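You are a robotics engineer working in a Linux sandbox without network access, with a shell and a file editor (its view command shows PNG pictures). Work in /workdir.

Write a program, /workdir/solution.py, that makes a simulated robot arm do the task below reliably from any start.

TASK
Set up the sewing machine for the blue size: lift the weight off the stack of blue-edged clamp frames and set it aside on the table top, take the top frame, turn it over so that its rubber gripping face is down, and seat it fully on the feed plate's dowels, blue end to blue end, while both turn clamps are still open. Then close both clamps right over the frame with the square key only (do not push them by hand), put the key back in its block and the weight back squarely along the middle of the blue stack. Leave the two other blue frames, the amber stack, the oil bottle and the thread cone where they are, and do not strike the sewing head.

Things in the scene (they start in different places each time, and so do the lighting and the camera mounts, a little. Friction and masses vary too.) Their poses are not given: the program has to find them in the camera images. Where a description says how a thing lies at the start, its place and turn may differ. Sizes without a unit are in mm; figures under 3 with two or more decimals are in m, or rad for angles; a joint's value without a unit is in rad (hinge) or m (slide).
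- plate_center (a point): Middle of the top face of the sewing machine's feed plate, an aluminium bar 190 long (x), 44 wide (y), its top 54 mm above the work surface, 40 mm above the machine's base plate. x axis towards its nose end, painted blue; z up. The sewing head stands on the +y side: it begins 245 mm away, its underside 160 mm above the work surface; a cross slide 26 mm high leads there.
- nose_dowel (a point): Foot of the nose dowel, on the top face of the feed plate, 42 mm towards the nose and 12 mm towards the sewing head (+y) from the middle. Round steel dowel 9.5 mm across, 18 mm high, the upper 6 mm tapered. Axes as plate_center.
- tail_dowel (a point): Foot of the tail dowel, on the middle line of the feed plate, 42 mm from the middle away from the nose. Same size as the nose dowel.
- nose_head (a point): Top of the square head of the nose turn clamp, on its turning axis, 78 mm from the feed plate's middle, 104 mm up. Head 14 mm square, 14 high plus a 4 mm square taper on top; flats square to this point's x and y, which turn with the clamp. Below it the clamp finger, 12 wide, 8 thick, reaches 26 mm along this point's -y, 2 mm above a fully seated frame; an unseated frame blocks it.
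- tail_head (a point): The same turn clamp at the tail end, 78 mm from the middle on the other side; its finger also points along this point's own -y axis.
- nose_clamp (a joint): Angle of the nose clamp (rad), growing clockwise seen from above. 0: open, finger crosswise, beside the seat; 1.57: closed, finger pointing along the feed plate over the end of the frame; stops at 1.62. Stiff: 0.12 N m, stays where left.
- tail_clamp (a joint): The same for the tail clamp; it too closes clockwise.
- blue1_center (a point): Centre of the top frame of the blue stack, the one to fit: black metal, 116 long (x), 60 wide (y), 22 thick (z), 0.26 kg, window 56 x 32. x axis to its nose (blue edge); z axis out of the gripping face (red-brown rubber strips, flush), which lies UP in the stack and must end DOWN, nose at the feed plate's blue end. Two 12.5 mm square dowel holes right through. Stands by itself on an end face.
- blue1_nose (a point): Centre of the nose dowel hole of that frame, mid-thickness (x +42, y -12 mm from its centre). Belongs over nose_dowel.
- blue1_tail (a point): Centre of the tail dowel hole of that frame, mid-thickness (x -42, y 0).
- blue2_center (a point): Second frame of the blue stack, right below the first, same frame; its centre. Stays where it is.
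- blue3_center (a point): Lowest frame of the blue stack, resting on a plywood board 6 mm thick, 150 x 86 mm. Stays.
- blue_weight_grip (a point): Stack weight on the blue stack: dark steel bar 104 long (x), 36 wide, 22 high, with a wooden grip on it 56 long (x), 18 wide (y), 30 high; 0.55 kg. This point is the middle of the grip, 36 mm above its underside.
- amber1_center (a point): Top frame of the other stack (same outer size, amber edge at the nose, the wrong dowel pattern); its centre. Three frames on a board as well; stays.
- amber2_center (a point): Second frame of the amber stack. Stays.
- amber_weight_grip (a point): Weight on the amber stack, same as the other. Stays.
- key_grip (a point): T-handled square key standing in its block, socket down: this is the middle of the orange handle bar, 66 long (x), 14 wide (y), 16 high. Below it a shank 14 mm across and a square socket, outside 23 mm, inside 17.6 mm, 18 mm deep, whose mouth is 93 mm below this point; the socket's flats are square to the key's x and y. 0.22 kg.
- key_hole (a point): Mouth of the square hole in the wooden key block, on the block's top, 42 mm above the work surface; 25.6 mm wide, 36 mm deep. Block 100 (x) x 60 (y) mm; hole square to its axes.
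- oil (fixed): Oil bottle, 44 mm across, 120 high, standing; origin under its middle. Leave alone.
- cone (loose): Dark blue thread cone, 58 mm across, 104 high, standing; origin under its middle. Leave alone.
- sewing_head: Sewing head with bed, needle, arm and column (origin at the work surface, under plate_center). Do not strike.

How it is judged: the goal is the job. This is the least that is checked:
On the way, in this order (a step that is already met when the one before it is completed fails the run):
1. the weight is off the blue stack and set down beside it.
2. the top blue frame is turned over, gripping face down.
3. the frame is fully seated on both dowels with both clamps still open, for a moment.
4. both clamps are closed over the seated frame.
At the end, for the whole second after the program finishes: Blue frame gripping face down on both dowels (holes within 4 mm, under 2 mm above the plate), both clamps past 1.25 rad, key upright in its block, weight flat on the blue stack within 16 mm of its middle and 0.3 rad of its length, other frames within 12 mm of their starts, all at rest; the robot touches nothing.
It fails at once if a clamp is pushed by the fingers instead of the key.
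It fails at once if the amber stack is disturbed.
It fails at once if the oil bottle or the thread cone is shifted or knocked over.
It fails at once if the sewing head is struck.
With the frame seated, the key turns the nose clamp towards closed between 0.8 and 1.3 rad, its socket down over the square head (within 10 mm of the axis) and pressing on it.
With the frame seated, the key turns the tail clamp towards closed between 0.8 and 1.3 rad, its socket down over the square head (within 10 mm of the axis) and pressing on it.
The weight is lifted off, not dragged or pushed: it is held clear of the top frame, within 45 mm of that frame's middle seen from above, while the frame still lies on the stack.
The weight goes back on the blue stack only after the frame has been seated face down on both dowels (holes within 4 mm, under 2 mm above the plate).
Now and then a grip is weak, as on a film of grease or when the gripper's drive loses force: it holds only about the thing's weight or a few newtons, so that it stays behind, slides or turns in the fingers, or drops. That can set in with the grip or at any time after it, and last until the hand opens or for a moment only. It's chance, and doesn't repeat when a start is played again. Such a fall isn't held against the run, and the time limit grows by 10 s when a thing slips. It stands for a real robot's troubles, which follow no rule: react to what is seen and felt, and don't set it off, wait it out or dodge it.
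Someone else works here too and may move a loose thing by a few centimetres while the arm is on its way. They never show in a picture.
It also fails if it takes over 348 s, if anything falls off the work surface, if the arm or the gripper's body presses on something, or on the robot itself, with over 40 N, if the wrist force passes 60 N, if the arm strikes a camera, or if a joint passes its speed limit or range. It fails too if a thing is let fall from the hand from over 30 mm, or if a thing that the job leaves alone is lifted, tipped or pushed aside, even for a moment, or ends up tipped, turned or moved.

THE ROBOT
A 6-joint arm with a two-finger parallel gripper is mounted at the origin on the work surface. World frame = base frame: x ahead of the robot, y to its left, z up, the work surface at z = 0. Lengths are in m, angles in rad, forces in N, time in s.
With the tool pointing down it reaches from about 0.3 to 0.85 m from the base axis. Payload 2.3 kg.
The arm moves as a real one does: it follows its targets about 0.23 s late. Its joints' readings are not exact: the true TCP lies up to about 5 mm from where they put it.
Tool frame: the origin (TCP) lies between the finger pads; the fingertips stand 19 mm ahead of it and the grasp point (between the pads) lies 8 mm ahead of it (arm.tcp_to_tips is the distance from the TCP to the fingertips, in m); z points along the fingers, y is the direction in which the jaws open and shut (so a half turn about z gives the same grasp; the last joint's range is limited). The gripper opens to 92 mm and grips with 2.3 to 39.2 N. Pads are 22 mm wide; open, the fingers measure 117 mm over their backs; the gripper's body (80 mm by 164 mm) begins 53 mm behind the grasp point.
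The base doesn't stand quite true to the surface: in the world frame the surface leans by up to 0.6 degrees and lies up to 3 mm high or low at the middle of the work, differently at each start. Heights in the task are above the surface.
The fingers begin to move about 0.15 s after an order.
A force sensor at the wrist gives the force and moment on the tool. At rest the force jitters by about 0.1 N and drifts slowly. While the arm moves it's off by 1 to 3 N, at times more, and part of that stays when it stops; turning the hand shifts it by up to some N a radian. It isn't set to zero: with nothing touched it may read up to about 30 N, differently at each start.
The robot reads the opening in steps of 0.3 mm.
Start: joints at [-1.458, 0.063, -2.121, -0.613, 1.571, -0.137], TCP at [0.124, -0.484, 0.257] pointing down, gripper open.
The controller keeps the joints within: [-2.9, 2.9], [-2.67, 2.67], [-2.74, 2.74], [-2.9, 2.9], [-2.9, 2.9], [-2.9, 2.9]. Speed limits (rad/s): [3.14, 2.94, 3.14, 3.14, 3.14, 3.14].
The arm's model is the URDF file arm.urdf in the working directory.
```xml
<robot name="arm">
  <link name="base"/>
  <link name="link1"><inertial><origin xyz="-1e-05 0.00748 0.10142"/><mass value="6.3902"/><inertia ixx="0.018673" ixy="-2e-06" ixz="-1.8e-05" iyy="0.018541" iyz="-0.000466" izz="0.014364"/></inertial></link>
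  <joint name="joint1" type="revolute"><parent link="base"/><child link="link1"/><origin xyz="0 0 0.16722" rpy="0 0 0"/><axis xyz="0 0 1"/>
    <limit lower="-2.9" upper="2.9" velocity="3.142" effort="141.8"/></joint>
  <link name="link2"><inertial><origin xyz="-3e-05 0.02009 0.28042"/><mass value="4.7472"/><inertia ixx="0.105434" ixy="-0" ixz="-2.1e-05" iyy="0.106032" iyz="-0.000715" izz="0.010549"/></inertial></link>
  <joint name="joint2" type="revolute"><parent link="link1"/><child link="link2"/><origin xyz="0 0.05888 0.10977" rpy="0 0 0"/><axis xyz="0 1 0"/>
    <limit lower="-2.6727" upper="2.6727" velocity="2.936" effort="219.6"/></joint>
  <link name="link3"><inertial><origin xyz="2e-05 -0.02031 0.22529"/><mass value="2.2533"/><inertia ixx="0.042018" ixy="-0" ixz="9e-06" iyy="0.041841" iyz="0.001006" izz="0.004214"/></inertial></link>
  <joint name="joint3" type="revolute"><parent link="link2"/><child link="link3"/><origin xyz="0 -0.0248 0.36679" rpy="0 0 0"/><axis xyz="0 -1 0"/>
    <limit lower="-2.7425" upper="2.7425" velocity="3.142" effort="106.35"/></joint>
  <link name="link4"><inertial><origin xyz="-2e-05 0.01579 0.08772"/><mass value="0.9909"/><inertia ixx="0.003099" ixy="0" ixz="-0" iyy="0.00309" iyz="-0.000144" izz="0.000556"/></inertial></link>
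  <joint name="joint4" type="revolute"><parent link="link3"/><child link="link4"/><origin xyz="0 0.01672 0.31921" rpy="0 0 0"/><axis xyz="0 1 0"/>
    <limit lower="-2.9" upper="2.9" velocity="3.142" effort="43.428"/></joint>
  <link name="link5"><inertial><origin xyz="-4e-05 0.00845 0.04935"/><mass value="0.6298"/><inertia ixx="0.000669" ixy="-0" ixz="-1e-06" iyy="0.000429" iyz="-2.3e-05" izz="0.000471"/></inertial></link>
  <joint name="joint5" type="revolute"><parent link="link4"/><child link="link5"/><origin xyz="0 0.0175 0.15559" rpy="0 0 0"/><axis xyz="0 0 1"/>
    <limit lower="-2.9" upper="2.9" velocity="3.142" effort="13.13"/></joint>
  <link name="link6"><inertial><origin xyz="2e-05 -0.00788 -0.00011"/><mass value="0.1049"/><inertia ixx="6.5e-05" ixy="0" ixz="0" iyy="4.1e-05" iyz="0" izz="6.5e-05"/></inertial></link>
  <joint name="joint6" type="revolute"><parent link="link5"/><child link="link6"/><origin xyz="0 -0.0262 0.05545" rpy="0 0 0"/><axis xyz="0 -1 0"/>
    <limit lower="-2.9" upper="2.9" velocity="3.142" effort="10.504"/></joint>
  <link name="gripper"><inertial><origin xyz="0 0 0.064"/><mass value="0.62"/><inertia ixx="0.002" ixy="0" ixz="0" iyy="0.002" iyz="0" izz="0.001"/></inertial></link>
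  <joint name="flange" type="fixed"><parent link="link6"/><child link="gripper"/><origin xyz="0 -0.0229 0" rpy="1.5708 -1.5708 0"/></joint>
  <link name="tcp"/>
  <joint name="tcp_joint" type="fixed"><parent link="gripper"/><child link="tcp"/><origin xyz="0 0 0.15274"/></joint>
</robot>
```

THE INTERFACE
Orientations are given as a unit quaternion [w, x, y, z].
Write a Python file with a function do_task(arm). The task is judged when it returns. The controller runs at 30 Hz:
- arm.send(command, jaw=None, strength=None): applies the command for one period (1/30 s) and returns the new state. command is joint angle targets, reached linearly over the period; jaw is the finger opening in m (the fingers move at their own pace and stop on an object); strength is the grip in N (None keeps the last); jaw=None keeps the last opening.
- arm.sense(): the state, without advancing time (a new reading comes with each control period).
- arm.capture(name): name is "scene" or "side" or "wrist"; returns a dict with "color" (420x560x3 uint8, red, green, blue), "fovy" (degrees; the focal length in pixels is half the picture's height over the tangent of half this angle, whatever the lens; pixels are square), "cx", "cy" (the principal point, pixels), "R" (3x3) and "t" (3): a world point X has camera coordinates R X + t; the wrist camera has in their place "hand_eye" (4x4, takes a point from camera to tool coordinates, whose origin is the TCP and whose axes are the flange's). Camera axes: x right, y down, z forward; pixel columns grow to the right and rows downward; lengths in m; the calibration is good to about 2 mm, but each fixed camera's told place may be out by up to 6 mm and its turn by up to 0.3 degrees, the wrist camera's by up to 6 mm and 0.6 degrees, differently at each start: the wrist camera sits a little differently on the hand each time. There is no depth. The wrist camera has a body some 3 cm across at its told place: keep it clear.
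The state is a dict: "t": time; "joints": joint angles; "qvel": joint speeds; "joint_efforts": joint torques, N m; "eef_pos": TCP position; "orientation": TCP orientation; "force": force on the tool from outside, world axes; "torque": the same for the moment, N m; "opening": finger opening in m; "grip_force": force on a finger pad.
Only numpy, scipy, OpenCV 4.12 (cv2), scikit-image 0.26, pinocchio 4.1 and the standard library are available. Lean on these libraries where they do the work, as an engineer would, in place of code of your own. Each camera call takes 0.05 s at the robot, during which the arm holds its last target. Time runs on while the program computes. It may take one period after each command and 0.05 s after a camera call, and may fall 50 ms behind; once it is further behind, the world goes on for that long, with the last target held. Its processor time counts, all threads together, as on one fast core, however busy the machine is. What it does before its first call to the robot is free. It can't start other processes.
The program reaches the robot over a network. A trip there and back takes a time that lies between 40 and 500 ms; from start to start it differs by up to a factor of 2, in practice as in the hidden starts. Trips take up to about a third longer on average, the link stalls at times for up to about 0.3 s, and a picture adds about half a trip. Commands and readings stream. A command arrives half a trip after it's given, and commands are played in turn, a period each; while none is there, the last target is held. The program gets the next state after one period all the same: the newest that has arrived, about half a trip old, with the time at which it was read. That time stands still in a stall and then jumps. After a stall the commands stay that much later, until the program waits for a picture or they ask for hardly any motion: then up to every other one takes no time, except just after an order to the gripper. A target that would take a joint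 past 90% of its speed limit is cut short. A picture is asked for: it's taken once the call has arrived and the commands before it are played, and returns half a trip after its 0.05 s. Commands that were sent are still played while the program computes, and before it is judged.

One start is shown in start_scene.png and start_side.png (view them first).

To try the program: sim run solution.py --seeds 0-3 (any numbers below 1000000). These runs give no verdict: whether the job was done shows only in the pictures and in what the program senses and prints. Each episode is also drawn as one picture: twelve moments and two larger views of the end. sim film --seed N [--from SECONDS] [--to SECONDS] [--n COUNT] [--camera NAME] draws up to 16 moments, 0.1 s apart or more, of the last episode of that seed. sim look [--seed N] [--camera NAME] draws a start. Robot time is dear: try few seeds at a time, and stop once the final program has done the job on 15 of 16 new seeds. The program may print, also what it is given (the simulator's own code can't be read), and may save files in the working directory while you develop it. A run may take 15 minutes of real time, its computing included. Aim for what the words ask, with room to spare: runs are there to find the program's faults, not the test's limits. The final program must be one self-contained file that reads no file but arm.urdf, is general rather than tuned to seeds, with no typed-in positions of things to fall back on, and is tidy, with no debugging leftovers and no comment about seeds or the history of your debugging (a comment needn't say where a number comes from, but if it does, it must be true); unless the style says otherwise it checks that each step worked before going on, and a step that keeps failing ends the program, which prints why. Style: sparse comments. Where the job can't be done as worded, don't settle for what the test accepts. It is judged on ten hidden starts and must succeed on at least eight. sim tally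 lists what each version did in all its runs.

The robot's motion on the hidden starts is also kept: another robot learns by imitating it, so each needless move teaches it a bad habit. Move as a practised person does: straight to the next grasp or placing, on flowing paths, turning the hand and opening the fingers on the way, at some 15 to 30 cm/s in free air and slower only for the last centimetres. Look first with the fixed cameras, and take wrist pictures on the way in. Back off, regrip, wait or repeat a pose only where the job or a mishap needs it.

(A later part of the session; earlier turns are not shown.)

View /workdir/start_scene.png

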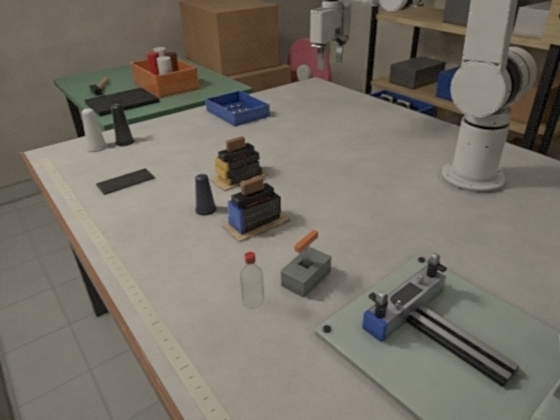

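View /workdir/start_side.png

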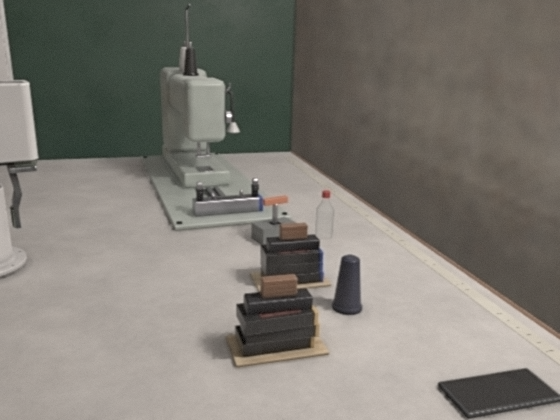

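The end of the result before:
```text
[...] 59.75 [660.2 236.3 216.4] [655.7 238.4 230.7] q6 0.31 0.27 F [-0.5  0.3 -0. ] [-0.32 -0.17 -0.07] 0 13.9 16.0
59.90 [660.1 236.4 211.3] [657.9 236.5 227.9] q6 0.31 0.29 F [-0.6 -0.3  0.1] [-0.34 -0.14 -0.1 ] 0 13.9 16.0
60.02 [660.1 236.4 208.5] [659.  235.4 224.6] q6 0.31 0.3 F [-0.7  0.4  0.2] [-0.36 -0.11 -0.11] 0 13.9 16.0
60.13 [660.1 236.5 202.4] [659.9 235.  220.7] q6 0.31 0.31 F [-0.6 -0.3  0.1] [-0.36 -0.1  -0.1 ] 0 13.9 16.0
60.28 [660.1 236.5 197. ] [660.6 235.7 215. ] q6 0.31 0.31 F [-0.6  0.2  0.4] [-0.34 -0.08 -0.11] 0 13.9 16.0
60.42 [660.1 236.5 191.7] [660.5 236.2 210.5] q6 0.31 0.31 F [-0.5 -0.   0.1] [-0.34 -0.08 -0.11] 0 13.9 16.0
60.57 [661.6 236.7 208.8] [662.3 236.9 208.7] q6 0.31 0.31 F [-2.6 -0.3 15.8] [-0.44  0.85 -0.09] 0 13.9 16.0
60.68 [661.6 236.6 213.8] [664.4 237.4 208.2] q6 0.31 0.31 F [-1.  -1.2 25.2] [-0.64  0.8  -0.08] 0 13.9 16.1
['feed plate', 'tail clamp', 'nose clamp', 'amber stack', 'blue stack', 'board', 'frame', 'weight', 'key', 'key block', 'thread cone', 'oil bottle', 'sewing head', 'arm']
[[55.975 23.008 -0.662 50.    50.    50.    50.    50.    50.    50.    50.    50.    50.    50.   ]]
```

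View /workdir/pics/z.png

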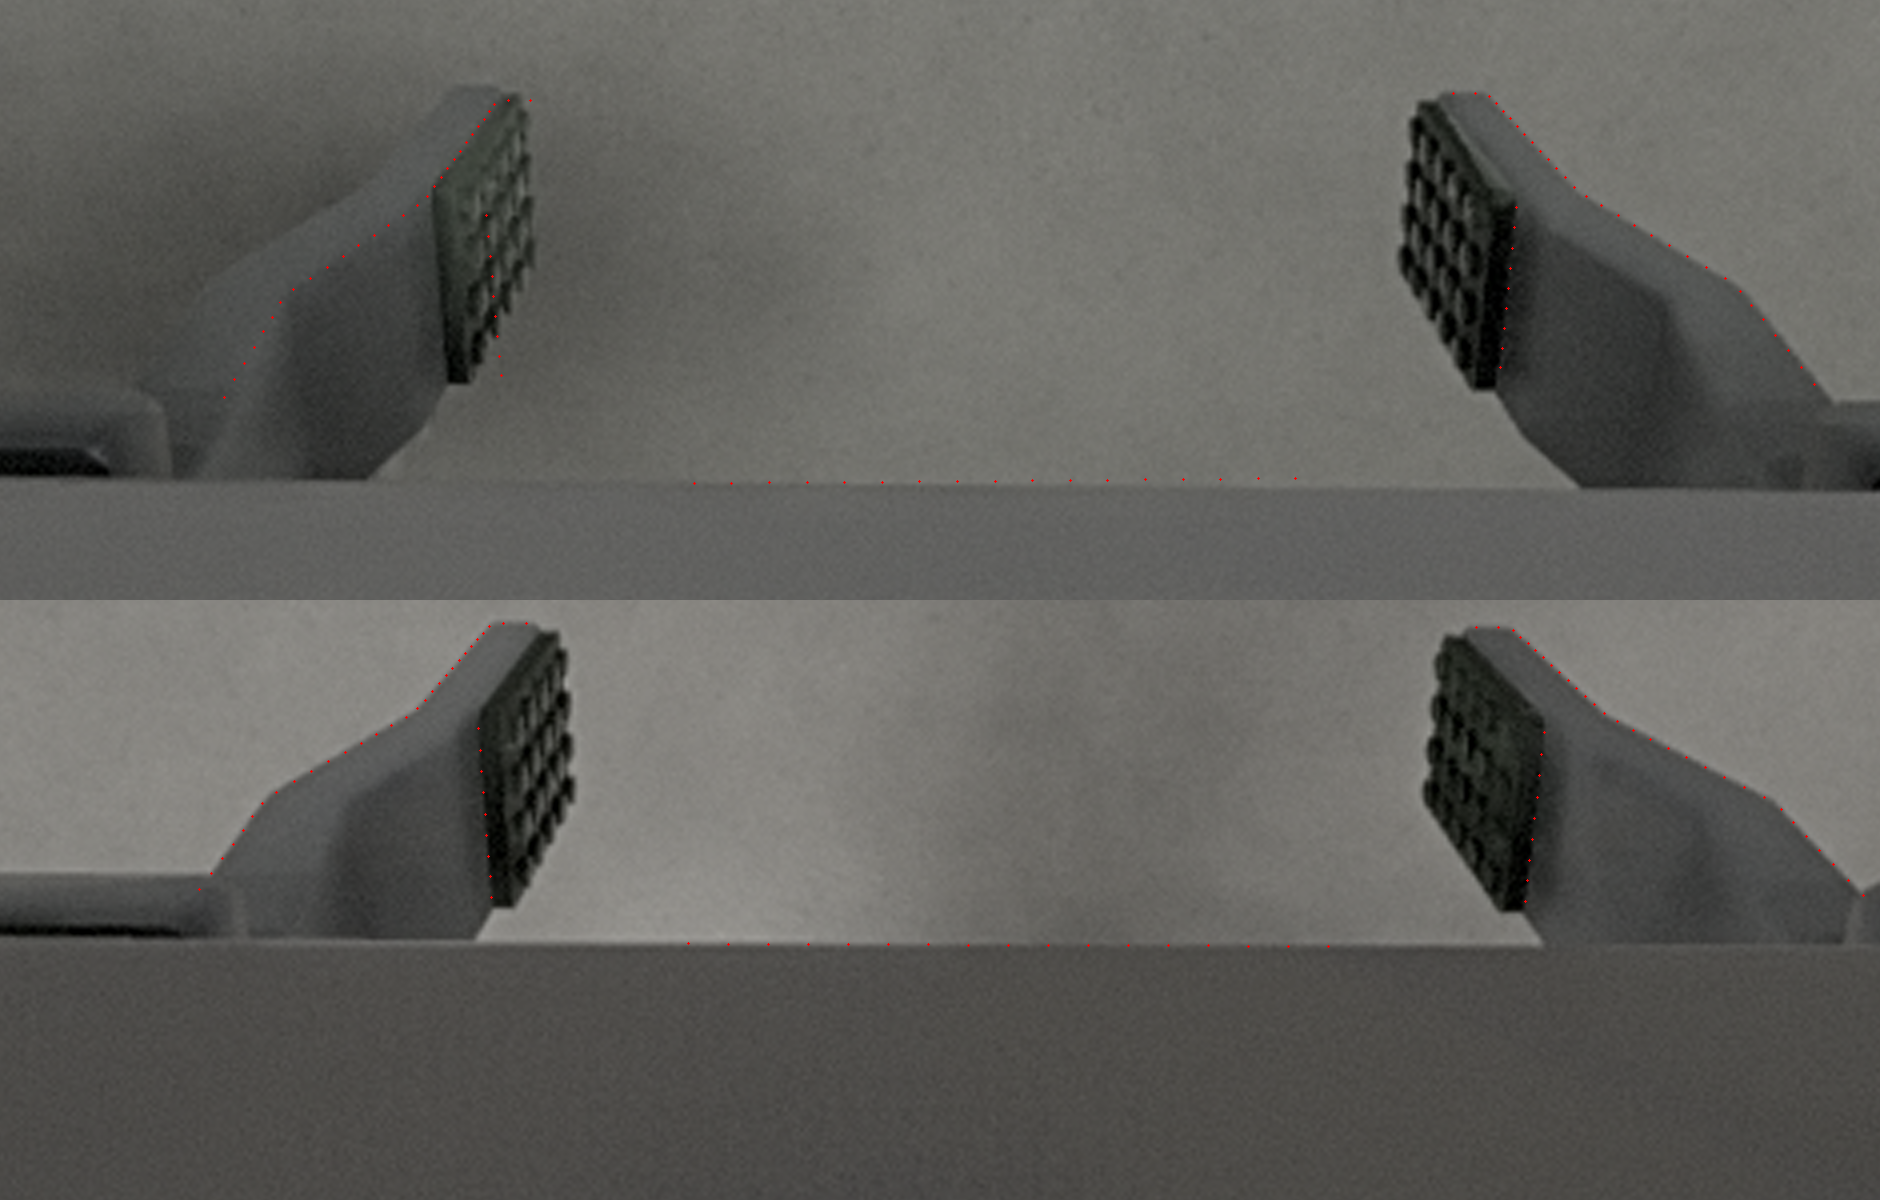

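```bash
cd /workdir && PYTHONPATH=dev python - <<'E'
from ed import *
edit('src/b_shapes.py',('''        s.line(at(9.5, 2.65, -6), at(-9.7, 2.65, -6), -EZ)
''','''        pad = [at(*p) for p in ((9.5, 2.65, 18), (9.5, 2.65, -6), (-9.7, 2.65, -6), (-9.7, 0.3, -6), (-9.7, 0.3, 18),
                                (9.5, 0.3, 18))]
        for a, b in zip(pad, pad[1:]):
            s.line(a, b, -EZ, EX)
'''))
p='src/d_world.py'
edit(p,(between(p,'        guess, _ = self.search([view], fingers.shape','    def search'),'''        self.put(fingers, np.eye(4), np.zeros(6), HAND)
        self.things.remove(fingers)
        fits = []
        for depth in np.linspace(-6, 6, 5) * MM:
            guess, _ = self.search([view], fingers.shape, backed_off(tool, depth), planar(9 * MM, 0, 2 * MM),
                                   axes=tool[:3, :3], rounds=3, count=120)
            fits.append(self.trial(view, fingers, guess, planar(2 * MM, 0.007, 2 * MM, 0.007)))
        return self.measure(view, fingers, max(fits, key=lambda fit: fit[1].support)[0], 0.6, (3, 2, 2))

'''),
('''        blockers = self.blockers(view, [thing]) if len(thing.shape.solids) else []
        v, information, support, _ = align(view, thing.shape, M, start, S, blockers, reaches)
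''','''        v, information, support, _ = align(view, thing.shape, M, start, S, self.covering(view, thing), reaches)
'''),
('np.diag(spread) ** 2, self.blockers(view, [thing]), (5, 3, 2))','np.diag(spread) ** 2, self.covering(view, thing), (5, 3, 2))'),
('''    def linearised(''','''    def covering(self, view, thing):
        return self.blockers(view, [thing]) if len(thing.shape.solids) else []

    def linearised('''))
E
cat > dev/t12.py <<'E'
from rd import *
S=[]
for f in sorted(glob.glob('data/g*')):
    d=pickle.load(open(f,'rb'));S.append((f,View('wrist',d['wrist'],np.array(d['state']['joints']),d['state']['opening'])))
for f in sorted(glob.glob('runs/[0-9]*.pkl')):S.append((f,views(load(f[5:-4]))[3]['v']))
G=[];ims=[]
for f,v in S:
    w=World();t=time.process_time();s=w.calibrate_wrist(v);print(f,round(s,2),(w.x[18:24]*1000).round(1),round(time.process_time()-t,2))
    sh=finger_shape(v.opening);M=inv(w.camera(v))@w.tool(v.q);X=carry(M,sh.points);n=v.across(X,sh.along@M[:3,:3].T);gap,st=v.nearest_edges(v.project(X),n,3);G.append(gap)
    if '54293' in f or 'g5' in f:
        im=cv2.resize(np.clip(v.image*170,0,255).astype('u1'),None,fx=4,fy=4,interpolation=cv2.INTER_CUBIC)
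        for u in v.project(X):cv2.circle(im,tuple(np.round(((u+.5)*4-.5)).astype(int)),1,(255,0,0),-1)
        ims.append(im[230*4:380*4,50*4:520*4])
G=np.array(G);k=np.r_[0,np.flatnonzero(norm(np.diff(sh.along,axis=0),axis=1)>.01)+1,len(sh.points)]
for a,b in zip(k,k[1:]):print((sh.points[a]*1000).round(1),sh.along[a].round(1),n[a].round(1),round(np.median(G[:,a:b]),2),round(np.median(G[:,a:b],1).std(),2))
sheet(ims,1)
E
python dev/t12.py
cat > dev/t13.py <<'E'
from rd import *
for tag in sys.argv[2:]:
    R=load(tag);V=views(R)
    for r in R:
        if r[0]=='fit' and r[2]==sys.argv[1]:
            j=job(V,r[1]);w=j.world;t=j.robot.held;v=V[r[1]]['v']
            if t is None or t.name!=r[2]:continue
            out=[];T0=w.pose(t,v.q)
            for d in (-3,0,3,6,9):
                T,f=w.trial(v,t,raised(T0,-d*MM),np.array([1e-3,.3e-3,.3e-3,.015,.03,.01]));out.append(f'{f.support:.2f}/{f.length:.0f}')
            T,f=w.trial(v,t,T0,np.array([2e-3,.2e-3,5e-3,.015,.05,.01]))
            print(tag,r[1],show(w.local(t))[[0,2,4]],out,'free',show(inv(w.tool(v.q))@T)[[0,2,4]],round(f.support,2))
E
python dev/t13.py key 57542 53385 56443 56207 52054 54249
```

View /workdir/pics/z.png

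```text
data/g0_17972.pkl 0.83 [-1.2 -4.3 -1.9 -1.6 -2.  -5.8] 0.15
data/g1_18648.pkl 0.9 [ 3.6 -2.6  0.3 -0.2  0.2  2.1] 0.14
data/g2_18702.pkl 0.83 [-1.1 -0.3  2.5  0.6  3.2  1.1] 0.14
data/g3_18804.pkl 0.91 [-2.8 -3.7  0.8 -0.9  4.5  4.8] 0.14
data/g4_24652.pkl 0.91 [-0.6  2.3 -4.1  0.2  1.9  4.5] 0.15
data/g5_25307.pkl 0.93 [-1.9  4.2 -1.2 -3.3 -0.6 -4.4] 0.15
data/g6_25474.pkl 0.89 [-2.3 -1.4  4.1 -0.1  1.1  3.1] 0.15
data/g7_26400.pkl 0.88 [ 1.5 -0.2  1.2  3.1 -1.4  3.7] 0.16
runs/52054.pkl 0.91 [-0.6  2.3 -4.1  0.2  1.9  4.5] 0.16
runs/53385.pkl 0.9 [ 3.6 -2.6  0.3 -0.2  0.2  2.1] 0.13
runs/54249.pkl 0.89 [-2.3 -1.4  4.1 -0.1  1.1  3.1] 0.15
runs/54293.pkl 0.79 [ 1.7 -1.6  0.9  1.2 -2.  -7.1] 0.15
runs/56120.pkl 0.88 [ 1.5 -0.2  1.2  3.1 -1.4  3.7] 0.17
runs/56207.pkl 0.83 [-1.1 -0.3  2.5  0.6  3.2  1.1] 0.17
runs/56443.pkl 0.83 [-1.2 -4.3 -1.9 -1.6 -2.  -5.8] 0.16
runs/57542.pkl 0.93 [-1.9  4.2 -1.2 -3.3 -0.6 -4.4] 0.15
[ 9.8 50.7 19. ] [0. 1. 0.] [-0.  1.] 0.11 0.15
[ 9.8 54.3 18. ] [ 0.  0. -1.] [-0.7  0.7] 0.15 0.09
[ 9.8 54.7 -6.7] [ 0.   0.3 -0.9] [-0.5  0.9] -0.13 0.08
[  9.8  60.2 -24.3] [ 0.  -0.1 -1. ] [-0.7  0.7] 0.1 0.08
[ 9.5 48.5 17. ] [ 0.  0. -1.] [-0.7  0.7] 0.39 0.58
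[ 8.4 48.5 -6. ] [-1.  0.  0.] [-1.  -0.1] 0.06 0.16
[-9.7 47.4 -6. ] [ 0. -1.  0.] [ 0. -1.] 0.03 0.12
[-9.7 46.2 -5. ] [0. 0. 1.] [ 0.8 -0.6] 0.4 0.61
[-8.6 46.2 18. ] [1. 0. 0.] [1.  0.1] 1.43 0.32
[  9.8 -50.7  19. ] [ 0. -1.  0.] [ 0. -1.] -0.17 0.14
[  9.8 -54.3  18. ] [ 0. -0. -1.] [-0.8 -0.7] -0.11 0.06
[  9.8 -54.7  -6.7] [ 0.  -0.3 -0.9] [-0.5 -0.9] 0.08 0.07
[  9.8 -60.2 -24.3] [ 0.   0.1 -1. ] [-0.8 -0.6] -0.11 0.1
[  9.5 -48.5  17. ] [ 0.  0. -1.] [-0.8 -0.6] 0.0 0.63
[  8.4 -48.5  -6. ] [-1.  0.  0.] [-1.   0.1] -0.12 0.13
[ -9.7 -47.4  -6. ] [0. 1. 0.] [-0.  1.] 0.01 0.25
[ -9.7 -46.2  -5. ] [0. 0. 1.] [0.9 0.5] -0.77 0.31
[ -8.6 -46.2  18. ] [1. 0. 0.] [ 1.  -0.1] -1.0 0.26
[ 23. -19. -67.] [0. 1. 0.] [-0.  1.] 0.05 0.09
57542 14 [ 0.  8. 15.] ['0.86/370', '0.83/365', '0.82/344', '0.67/213', '0.60/207'] free [ 0.4  6.9 15.1] 0.82
57542 16 [ 0.3  7.8 15.1] ['0.50/150', '0.67/301', '0.67/213', '0.75/294', '0.70/215'] free [-0.4 10.5 17.4] 0.63
57542 17 [2.5 8.1 8.4] ['0.76/252', '0.76/249', '0.84/331', '0.86/350', '0.68/186'] free [ 2.1 10.  10.5] 0.79
57542 19 [ 2.  10.7 10.6] ['0.70/283', '0.67/257', '0.70/206', '0.73/231', '0.60/208'] free [ 0.9 14.1 10.6] 0.77
53385 11 [  0.   8. -15.] ['0.84/325', '0.91/374', '0.72/248', '0.58/210', '0.64/229'] free [ -0.9   7.1 -15.3] 0.9
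53385 13 [ -1.    7.6 -15.4] ['0.83/352', '0.84/332', '0.62/170', '0.53/144', '0.56/192'] free [ -0.4   4.2 -14.8] 0.8
53385 15 [ -1.3   7.5 -15. ] ['0.83/330', '0.90/375', '0.83/313', '0.57/198', '0.55/221'] free [ -1.2   6.3 -14.7] 0.88
56443 11 [ 0.  8. 15.] ['0.76/317', '0.72/289', '0.58/182', '0.53/158', '0.47/92'] free [-0.   6.6 15.1] 0.72
56443 13 [-0.2  7.6 15.2] ['0.84/358', '0.77/316', '0.72/254', '0.56/104', '0.51/134'] free [ 0.1  4.9 15. ] 0.83
56443 15 [-0.6  7.2 15.2] ['0.80/375', '0.87/367', '0.72/275', '0.56/150', '0.51/141'] free [-0.6  6.6 15.1] 0.86
56207 11 [ 0.  8. 15.] ['0.77/332', '0.76/324', '0.79/345', '0.48/103', '0.41/65'] free [-0.6  8.  15.1] 0.8
56207 13 [-1.1  9.2 15.4] ['0.76/275', '0.77/283', '0.90/343', '0.57/210', '0.48/138'] free [-0.   6.8 14.3] 0.83
56207 15 [-0.8  8.9 14.6] ['0.84/357', '0.85/343', '0.80/274', '0.65/220', '0.57/168'] free [-1.   8.4 14. ] 0.84
52054 11 [ 0.  8. 15.] ['0.81/290', '0.88/312', '0.91/332', '0.54/108', '0.61/160'] free [-0.   8.7 15.1] 0.89
52054 13 [ 0.1  8.2 15.1] ['0.90/373', '0.81/256', '0.65/213', '0.63/192', '0.50/122'] free [ 0.4  5.1 14.4] 0.84
52054 15 [-0.3  7.8 14.5] ['0.78/310', '0.83/309', '0.82/276', '0.58/134', '0.55/149'] free [ 0.6  6.9 14.2] 0.85
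52054 16 [ 0.3  7.7 14.3] ['0.57/139', '0.56/116', '0.47/62', '0.48/96', '0.49/81'] free [ 0.7  5.3 14.1] 0.57
52054 17 [-6.7  4.5 19.5] ['0.46/69', '0.44/59', '0.50/120', '0.41/56', '0.44/53'] free [-5.3 -0.8 18.6] 0.51
52054 18 [-15.1  -1.1  28.9] ['0.63/250', '0.70/299', '0.50/156', '0.45/123', '0.31/9'] free [-14.2  -3.8  28.2] 0.74
52054 19 [-14.8  -2.   28.5] ['0.58/207', '0.56/193', '0.15/132', '0.23/60', '0.13/-53'] free [-14.8  -6.9  28.5] 0.53
52054 21 [ 0.  8. 15.] ['0.80/251', '0.64/184', '0.52/118', '0.57/174', '0.46/103'] free [-1.5 11.1 15.6] 0.68
54249 11 [ 0.  8. 15.] ['0.87/481', '0.93/496', '0.75/374', '0.57/171', '0.62/261'] free [-0.9  7.7 15.4] 0.89
54249 13 [-0.8  7.8 15.4] ['0.89/467', '0.85/377', '0.76/308', '0.56/248', '0.46/145'] free [-0.7  6.8 14.9] 0.85
54249 15 [-0.9  7.7 15. ] ['0.77/384', '0.79/334', '0.77/324', '0.50/134', '0.48/145'] free [-0.1  6.4 14.5] 0.78
54249 16 [-0.4  7.5 14.7] ['0.70/288', '0.85/379', '0.75/303', '0.58/208', '0.53/165'] free [ 0.   6.3 14.6] 0.88
```

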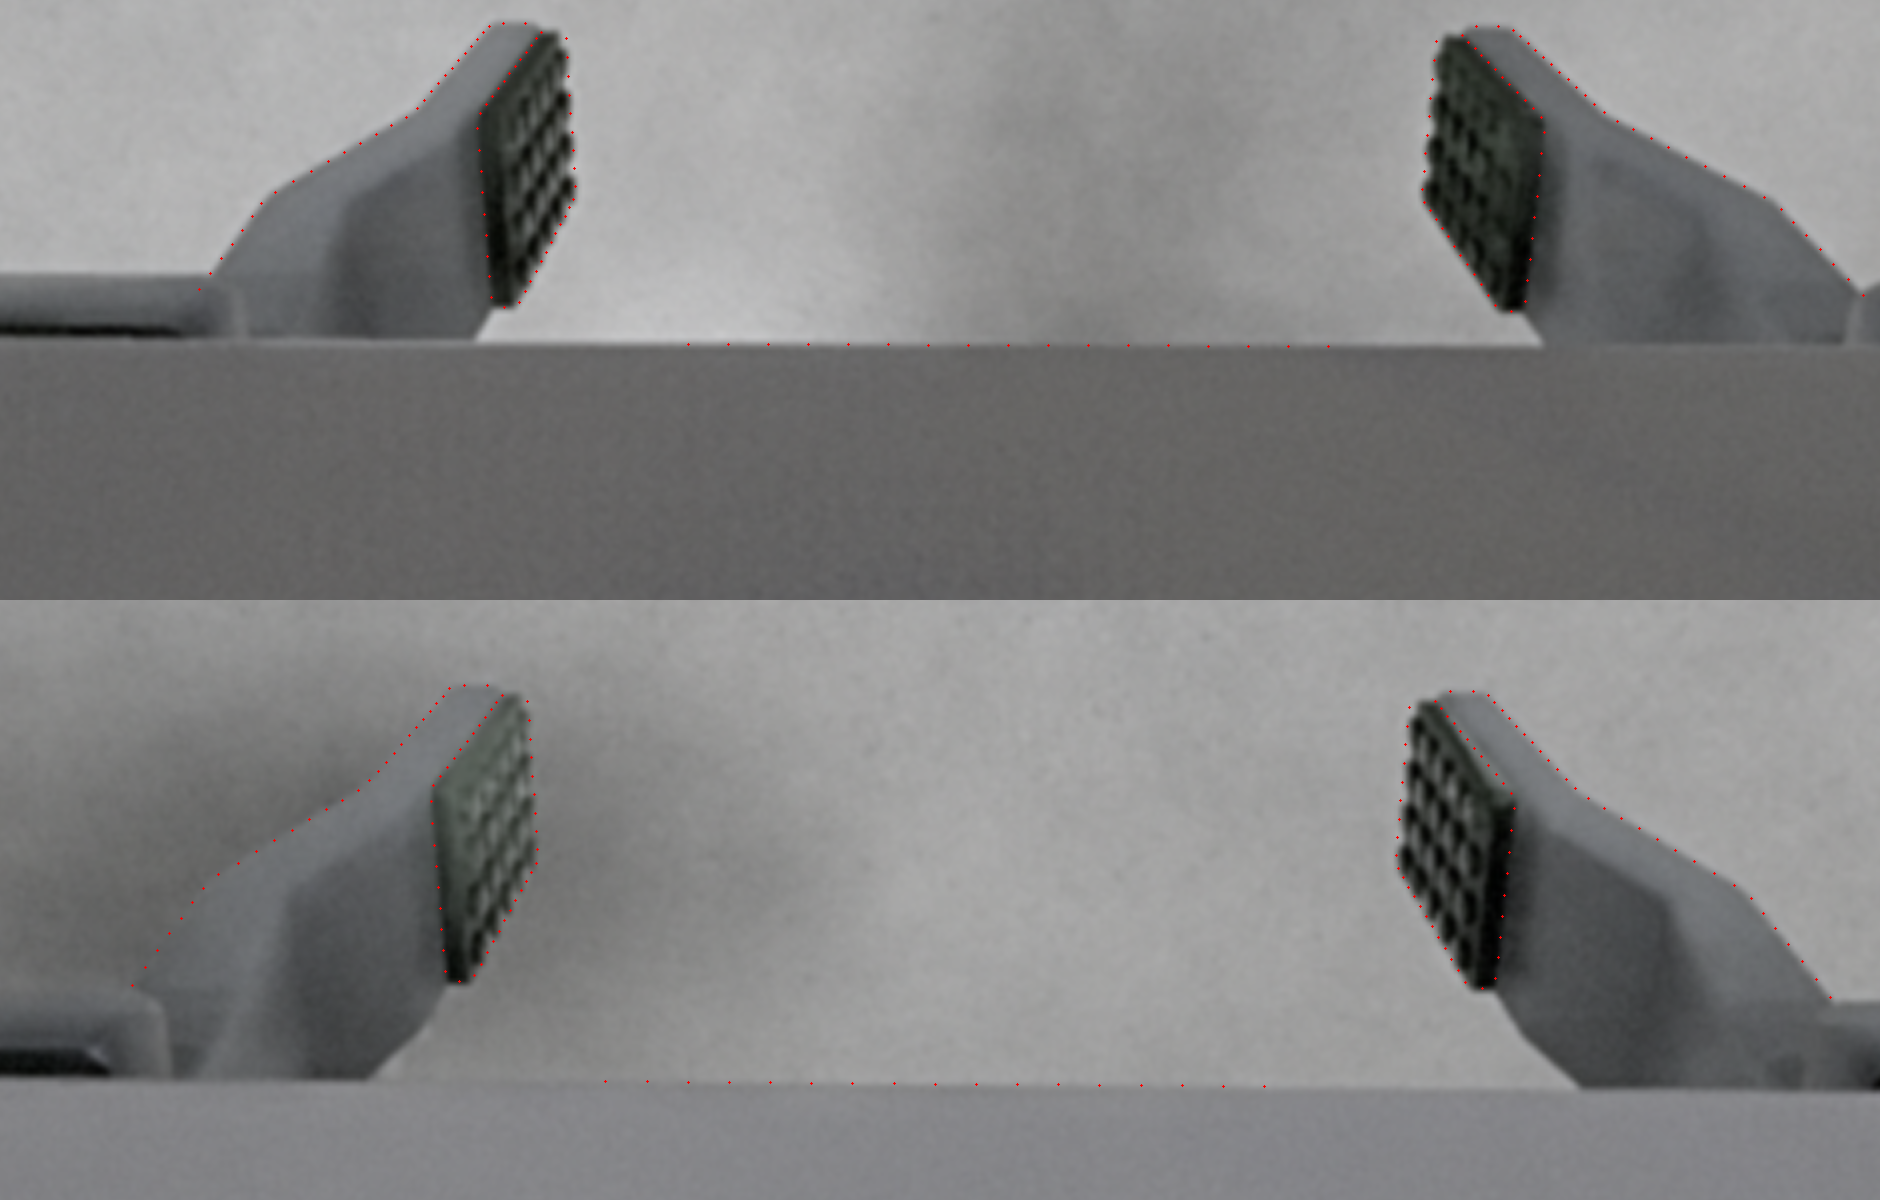

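```bash
cd /workdir && sed -i 's/(-9.7, 0.3, -6), (-9.7, 0.3, 18),/(-9.7, 0.6, -6), (-9.7, 0.7, 18),/; s/(9.5, 0.3, 18))/(9.5, 0.8, 18))/' src/b_shapes.py && cat > dev/t14.py <<'E'
from rd import *
R=load('57542');V=views(R);ims=[]
for k in (16,17,19):
    j=job(V,k,'post');w=j.world;t=j.robot.held;v=V[k]['v'];T0=w.pose(t,v.q);C=w.camera(v);ray=carry(T0,np.array([.02,0,-.04]))-C[:3,3];ray/=norm(ray)
    for d in (-3,0,2,4,6,8):
        T,f=w.trial(v,t,shifted(T0,ray*d*MM),np.array([1e-3,.3e-3,.3e-3,.015,.05,.01]));print(k,d,show(inv(w.tool(v.q))@T),round(f.support,2),round(f.length))
E
python dev/t14.py; python dev/raw.py 57542 220,350,130,330,5,3 14 16 19
```

View /workdir/pics/z.png

```text
16 -3 [   3.    -0.7    5.2 -179.8    8.4    0.7] 0.79 365
16 0 [   2.5   -0.4    8.1 -179.4    8.4    0.7] 0.76 308
16 2 [   2.    -0.3   10.  -179.3    8.4    0.7] 0.83 354
16 4 [   1.6   -0.3   12.  -179.3    8.4    0.5] 0.79 276
16 6 [   1.2   -0.2   14.  -179.2    8.4    0.4] 0.77 272
16 8 [   0.7   -0.2   16.  -179.1    8.3    0.3] 0.74 264
17 -3 [  2.6  -0.7   7.8 179.5  10.4   1.1] 0.76 249
17 0 [  2.   -0.6  10.7 179.5  10.6   1. ] 0.8 308
17 2 [  1.6  -0.5  12.6 179.5  10.7   0.9] 0.82 326
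17 4 [  1.1  -0.4  14.6 179.5  10.7   0.8] 0.78 332
17 6 [  0.7  -0.4  16.6 179.6  10.8   0.7] 0.77 292
17 8 [  0.2  -0.4  18.6 179.6  10.9   0.5] 0.75 250
19 -3 [  2.1  -0.3   8.1 179.8  10.1   0.3] 0.67 257
19 0 [  1.5  -0.3  11.  179.7  10.2   0.4] 0.68 253
19 2 [  1.1  -0.4  13.  179.6  10.4   0.5] 0.74 270
19 4 [  0.7  -0.4  14.9 179.6  10.6   0.3] 0.77 227
19 6 [  0.3  -0.3  16.9 179.6  10.8   0.2] 0.79 251
19 8 [ -0.1  -0.2  18.8 179.8  10.8   0.3] 0.81 268
```

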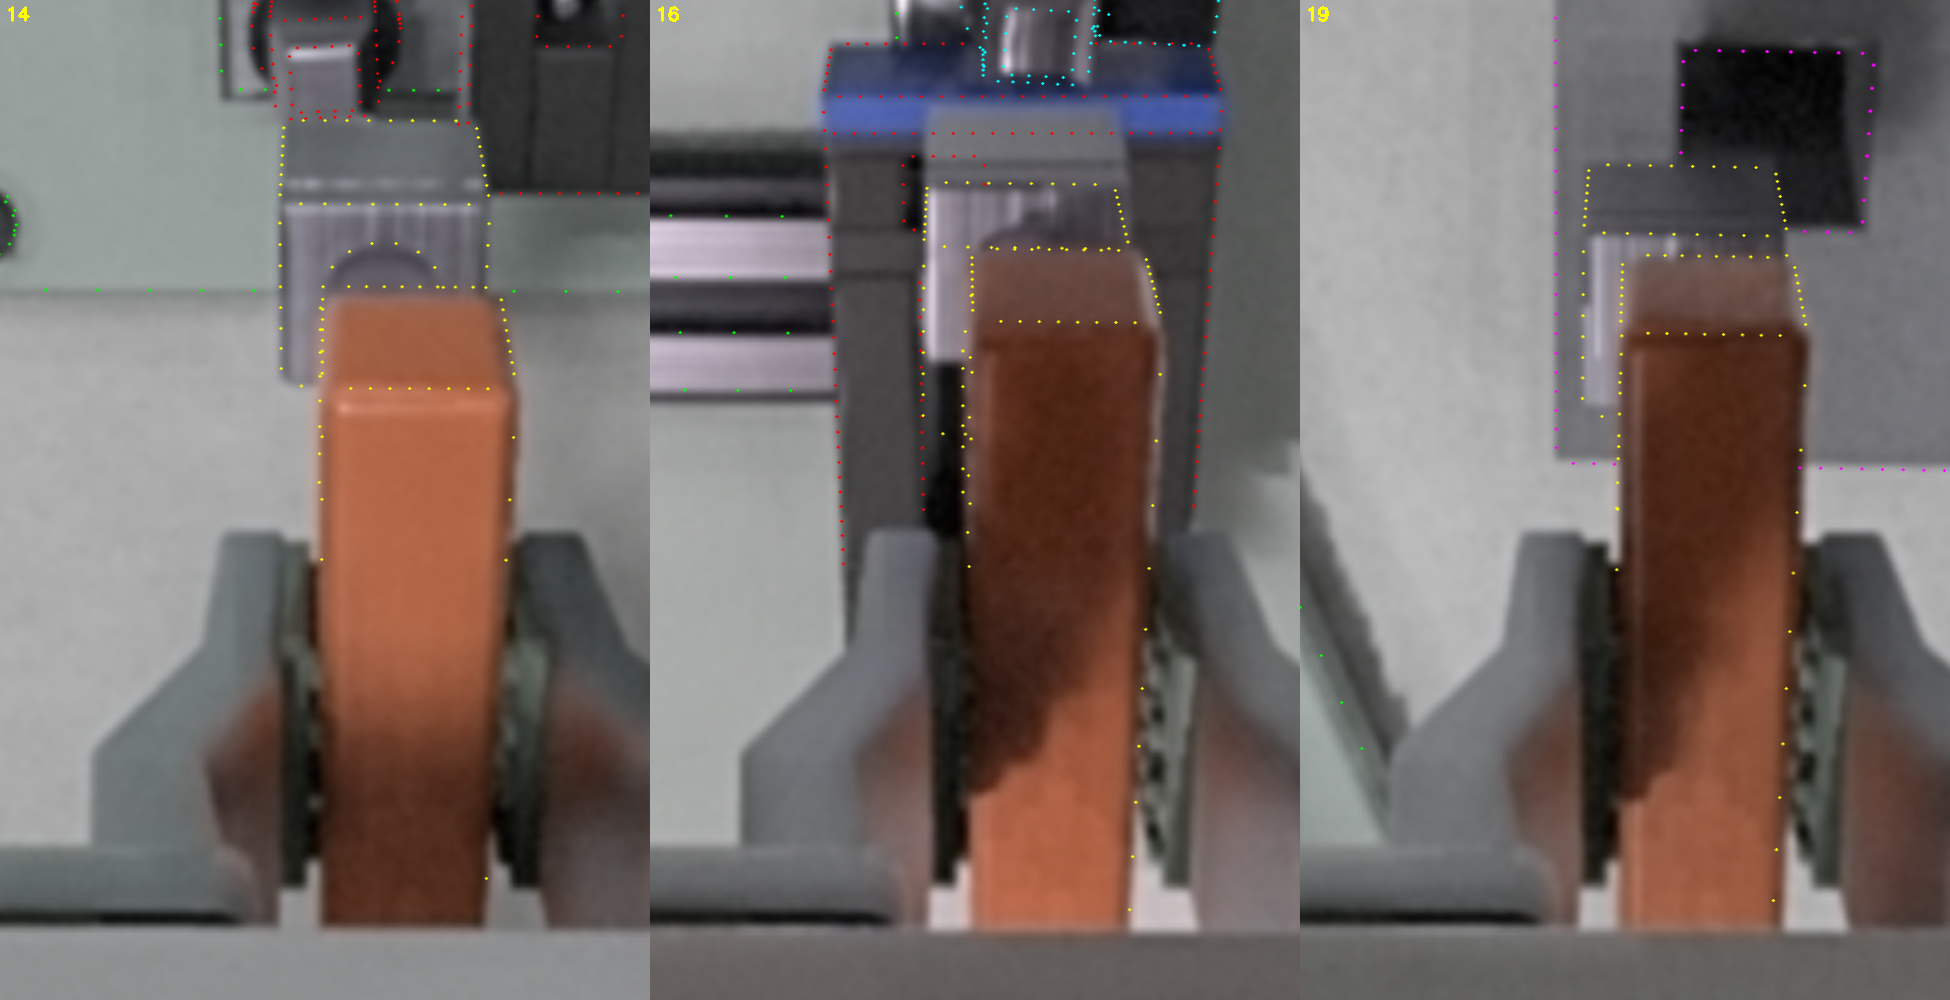

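```bash
cd /workdir && PYTHONPATH=dev python - <<'E'
from ed import *
p='src/f_job.py'
edit(p,(between(p,'        guess, best = world.trial(view, thing, before, own)','        if world.measure(view, thing, guess, 0.55'),'''        guess, best = world.trial(view, thing, before, own)
        world.loosen(thing, give * [1, 1, 0.5, 1, 1, 1])
        slipped = False
        for slide, turn, count in ((8 * MM, 0.15, 120), (18 * MM, 0.5, 300), (25 * MM, 1.5, 900)):
            if best.support < (0.78 if turn < 0.2 else 0.68):
                found, _ = world.search([view], thing.shape, before, [slide, 0, slide, 0.03, turn, 0], [thing],
                                        tool[:3, :3], 7, count, 0.6)
                # Parallel edges are easily taken for one another, so the fit starts from several tilts.
                starts = [T @ rigid(turn=a * tool[:3, 1] @ T[:3, :3]) for a in (0, -0.1, 0.1)
                          for T in (found, shifted(guess, 3 * MM * tool[:3, 0]), shifted(guess, -3 * MM * tool[:3, 0]))]
                other, fit = max((world.trial(view, thing, T, 2 * own) for T in starts), key=lambda f: f[1].length)
                if fit.length > best.length + 40:
                    guess, best, slipped = other, fit, True
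        if slipped:
            world.put(thing, inv(tool) @ guess, give * [4, 2, 4, 2, 3, 2], HAND)
'''),
('''        self.expect_down(self.lower(self.on_head(clamp), 24 * MM, 1.5 * MM), 6 * MM)
''','''        gap = self.lower(self.on_head(clamp), 24 * MM, 1.5 * MM)
        self.expect_down(gap, 7 * MM)
        if gap > 2 * MM:  # the key hangs lower in the fingers than it looked
            world.put(self.key, inv(robot.tool) @ raised(self.pose(self.key), -gap), planar(1 * MM, 0.01, 1 * MM, 0.02), HAND)
'''),
('''        return (lean(tool) < MOST_LEAN and abs(tool[2, 1]) < 0.6
                and all(self.robot.fits(backed_off(tool, d), opening, [thing]) for d in (0, STANDOFF)))
''','''        return (lean(tool) < MOST_LEAN and abs(tool[2, 1]) < 0.6
                and all(self.robot.fits(backed_off(tool, d), opening, [thing]) for d in (0, STANDOFF))
                and abs(self.robot.solve(tool)[5]) < MOST_ROLL)
'''),
('MOST_LEAN = np.radians(76)\n','MOST_LEAN, MOST_ROLL = np.radians(76), 2.6\n'),
('abs(q[5] + sweep) < 2.5','abs(q[5] + sweep) < MOST_ROLL'),
('''        seconds.sort(key=lambda g: abs(robot.solve(seat @ g.tool)[5]))
''',''))
E
cat > dev/t15.py <<'E'
from rd import *
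for tag in sys.argv[1:]:
    R=load(tag);V=views(R)
    for r in R:
        if r[0]=='fit':
            j=job(V,r[1]);w=j.world;t=j.robot.held;v=V[r[1]]['v']
            if t is None or t.name!=r[2]:continue
            if tag=='57542' and r[1]==16:w.put(t,inv(j.robot.tool)@raised(j.pose(t),-.0058),planar(.001,.01,.001,.02),HAND)
            a=show(w.local(t))[[0,2,4]];t0=time.process_time()
            try:j.track_held(v)
            except Mishap:print('X',end='')
            dt=time.process_time()-t0
            print(tag,r[1],t.name,a,show(w.local(t))[[0,2,4]],round(w.measure(v,t),2),'was',show(world(r[4]).local(world(r[4]).D[t.name]))[[0,2,4]],round(r[3],2),round(dt,2))
E
python dev/t15.py 57542 53385 56443 56207 52054 54249
cat > dev/t16.py <<'E'
from lib import *
import warnings;warnings.simplefilter('ignore')
for f in sorted(glob.glob('data/g[027]*')):
    d=pickle.load(open(f,'rb'))
    class A:
        def sense(s):return d['state']
        def capture(s,n):return d[n]
    j=Job(A());j.survey();r=j.robot;names=['table']+[t.name for t in j.world.things]
    j.world.put(j.weight,level((.29,-.32,.036),-.8),RESTING)
    for T in j.spots(j.frame,(np.pi/2,-np.pi/2),.11):
      T=T@ON_END[0]
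      for a,g in enumerate(STAND_GRASPS[0]+STAND_GRASPS[4]):
        if not(j.reachable(j.frame,j.pose(j.frame),g) and j.reachable(j.frame,T,g)):continue
        for b,h in enumerate(SEAT_GRASPS[1]+SEAT_GRASPS[2]):
            if not(j.reachable(j.frame,j.seat(),h) and j.reachable(j.frame,T,h)):continue
            s,e=(r.solve(backed_off(T@x.tool,STANDOFF)) for x in (g,h))
            try:c=r.clearances(s+r.arch(s,e,.015).qs(np.linspace(0,1,9)),.092,None,[j.frame]).min(0)
            except Mishap:c=np.array([-1.])
            print(f[5:7],show(T)[:2],a,b,s[4:].round(1),e[4:].round(1),names[c.argmin()],round(c.min()*1000))
E
python dev/t16.py
```

```text
g0 [ 126.8 -326.2] 0 0 [0.6 2.5] [2.3 0.4] table -1000
g0 [ 126.8 -326.2] 1 0 [ 0.6 -0.7] [2.3 0.4] frame 15
g0 [ 126.8 -326.2] 1 0 [2.3 0.4] [ 0.6 -0.7] frame 13
g0 [340.  -83.2] 1 0 [2.3 0.4] [ 0.6 -0.7] amber stack -5
g0 [347.5 -41.9] 0 0 [0.6 2.5] [2.3 0.4] table -1000
g0 [347.5 -41.9] 1 0 [ 0.6 -0.7] [2.3 0.4] amber stack -16
g0 [347.5 -41.9] 1 0 [2.3 0.4] [ 0.6 -0.7] amber stack -15
g0 [350.  -0.] 0 0 [0.6 2.5] [2.3 0.4] table -1000
g0 [350.  -0.] 1 0 [ 0.6 -0.7] [2.3 0.4] amber stack -10
g0 [350.  -0.] 1 0 [2.3 0.4] [ 0.6 -0.7] amber stack -10
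g0 [347.5  41.9] 0 0 [0.6 2.5] [2.3 0.4] table -1000
g0 [347.5  41.9] 1 0 [ 0.6 -0.7] [2.3 0.4] amber stack 8
g0 [347.5  41.9] 1 0 [2.3 0.4] [ 0.6 -0.7] amber stack 10
g0 [ 141.3 -363.5] 0 0 [0.6 2.4] [2.3 0.4] frame 15
g0 [387.2 -46.7] 0 0 [0.6 2.4] [2.3 0.4] amber stack 23
g0 [387.2 -46.7] 1 0 [ 0.6 -0.7] [2.3 0.4] amber stack -13
g0 [387.2 -46.7] 1 0 [2.3 0.4] [ 0.6 -0.7] amber stack -13
g0 [ 155.8 -400.8] 0 0 [0.6 2.4] [2.4 0.5] frame 15
g2 [ 126.8 -326.2] 1 0 [ 0.6 -0.7] [2.3 0.4] frame 15
g2 [ 126.8 -326.2] 1 0 [2.3 0.4] [ 0.6 -0.7] frame 13
g2 [340.  -83.2] 1 0 [2.3 0.4] [ 0.6 -0.7] frame 7
g2 [378.8 -92.7] 1 0 [ 0.6 -0.7] [2.3 0.4] amber stack 5
g2 [378.8 -92.7] 1 0 [2.3 0.4] [ 0.6 -0.7] amber stack 5
g2 [387.2 -46.7] 1 0 [ 0.6 -0.7] [2.3 0.4] amber stack -6
g2 [387.2 -46.7] 1 0 [2.3 0.4] [ 0.6 -0.7] amber stack -5
g2 [426.9 -51.5] 1 0 [ 0.6 -0.8] [2.4 0.5] amber stack -9
g2 [426.9 -51.5] 1 0 [2.4 0.5] [ 0.6 -0.8] amber stack -8
g7 [ 126.8 -326.2] 0 0 [0.6 2.5] [2.3 0.4] table -1000
g7 [ 126.8 -326.2] 1 0 [ 0.6 -0.7] [2.3 0.4] frame 15
g7 [ 126.8 -326.2] 1 0 [2.3 0.4] [ 0.6 -0.7] frame 13
g7 [340.  -83.2] 1 0 [2.3 0.4] [ 0.6 -0.7] amber stack 0
g7 [347.5 -41.9] 0 0 [0.6 2.4] [2.3 0.4] table -1000
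g7 [347.5 -41.9] 1 0 [ 0.6 -0.7] [2.3 0.4] amber stack 1
g7 [347.5 -41.9] 1 0 [2.3 0.4] [ 0.6 -0.7] amber stack 2
g7 [350.  -0.] 0 0 [0.6 2.4] [2.3 0.4] table -1000
g7 [350.  -0.] 1 0 [ 0.6 -0.7] [2.3 0.4] amber stack 4
g7 [350.  -0.] 1 0 [2.3 0.4] [ 0.6 -0.7] amber stack 6
g7 [347.5  41.9] 0 0 [0.6 2.4] [2.3 0.4] table -1000
g7 [347.5  41.9] 1 0 [ 0.6 -0.7] [2.3 0.4] tail clamp 2
g7 [347.5  41.9] 1 0 [2.3 0.4] [ 0.6 -0.7] tail clamp -1
g7 [ 141.3 -363.5] 0 0 [0.6 2.4] [2.3 0.4] frame 15
g7 [378.8 -92.7] 0 0 [0.6 2.4] [2.3 0.4] frame 14
g7 [378.8 -92.7] 1 0 [ 0.6 -0.7] [2.3 0.4] amber stack -3
g7 [378.8 -92.7] 1 0 [2.3 0.4] [ 0.6 -0.7] amber stack -2
g7 [387.2 -46.7] 0 0 [0.6 2.4] [2.3 0.4] amber stack 25
g7 [387.2 -46.7] 1 0 [ 0.6 -0.7] [2.3 0.4] amber stack -2
g7 [387.2 -46.7] 1 0 [2.3 0.4] [ 0.6 -0.7] amber stack -2
g7 [390.  -0.] 0 0 [0.6 2.4] [2.3 0.4] tail clamp 8
g7 [390.  -0.] 1 0 [ 0.6 -0.7] [2.3 0.4] amber stack -12
g7 [390.  -0.] 1 0 [2.3 0.4] [ 0.6 -0.7] amber stack -11
g7 [ 155.8 -400.8] 0 0 [0.6 2.4] [2.4 0.5] frame 15
Traceback (most recent call last):
  File "/workdir/dev/t15.py", line 6, in <module>
    j=job(V,r[1]);w=j.world;t=j.robot.held;v=V[r[1]]['v']
  File "/workdir/dev/rd.py", line 38, in job
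    r.exit=None;r.jaw=.088;j.clamps=[D['tail clamp'],D['nose clamp']];w.arm_moved();return j
                                     ~^^^^^^^^^^^^^^
KeyError: 'tail clamp'
```

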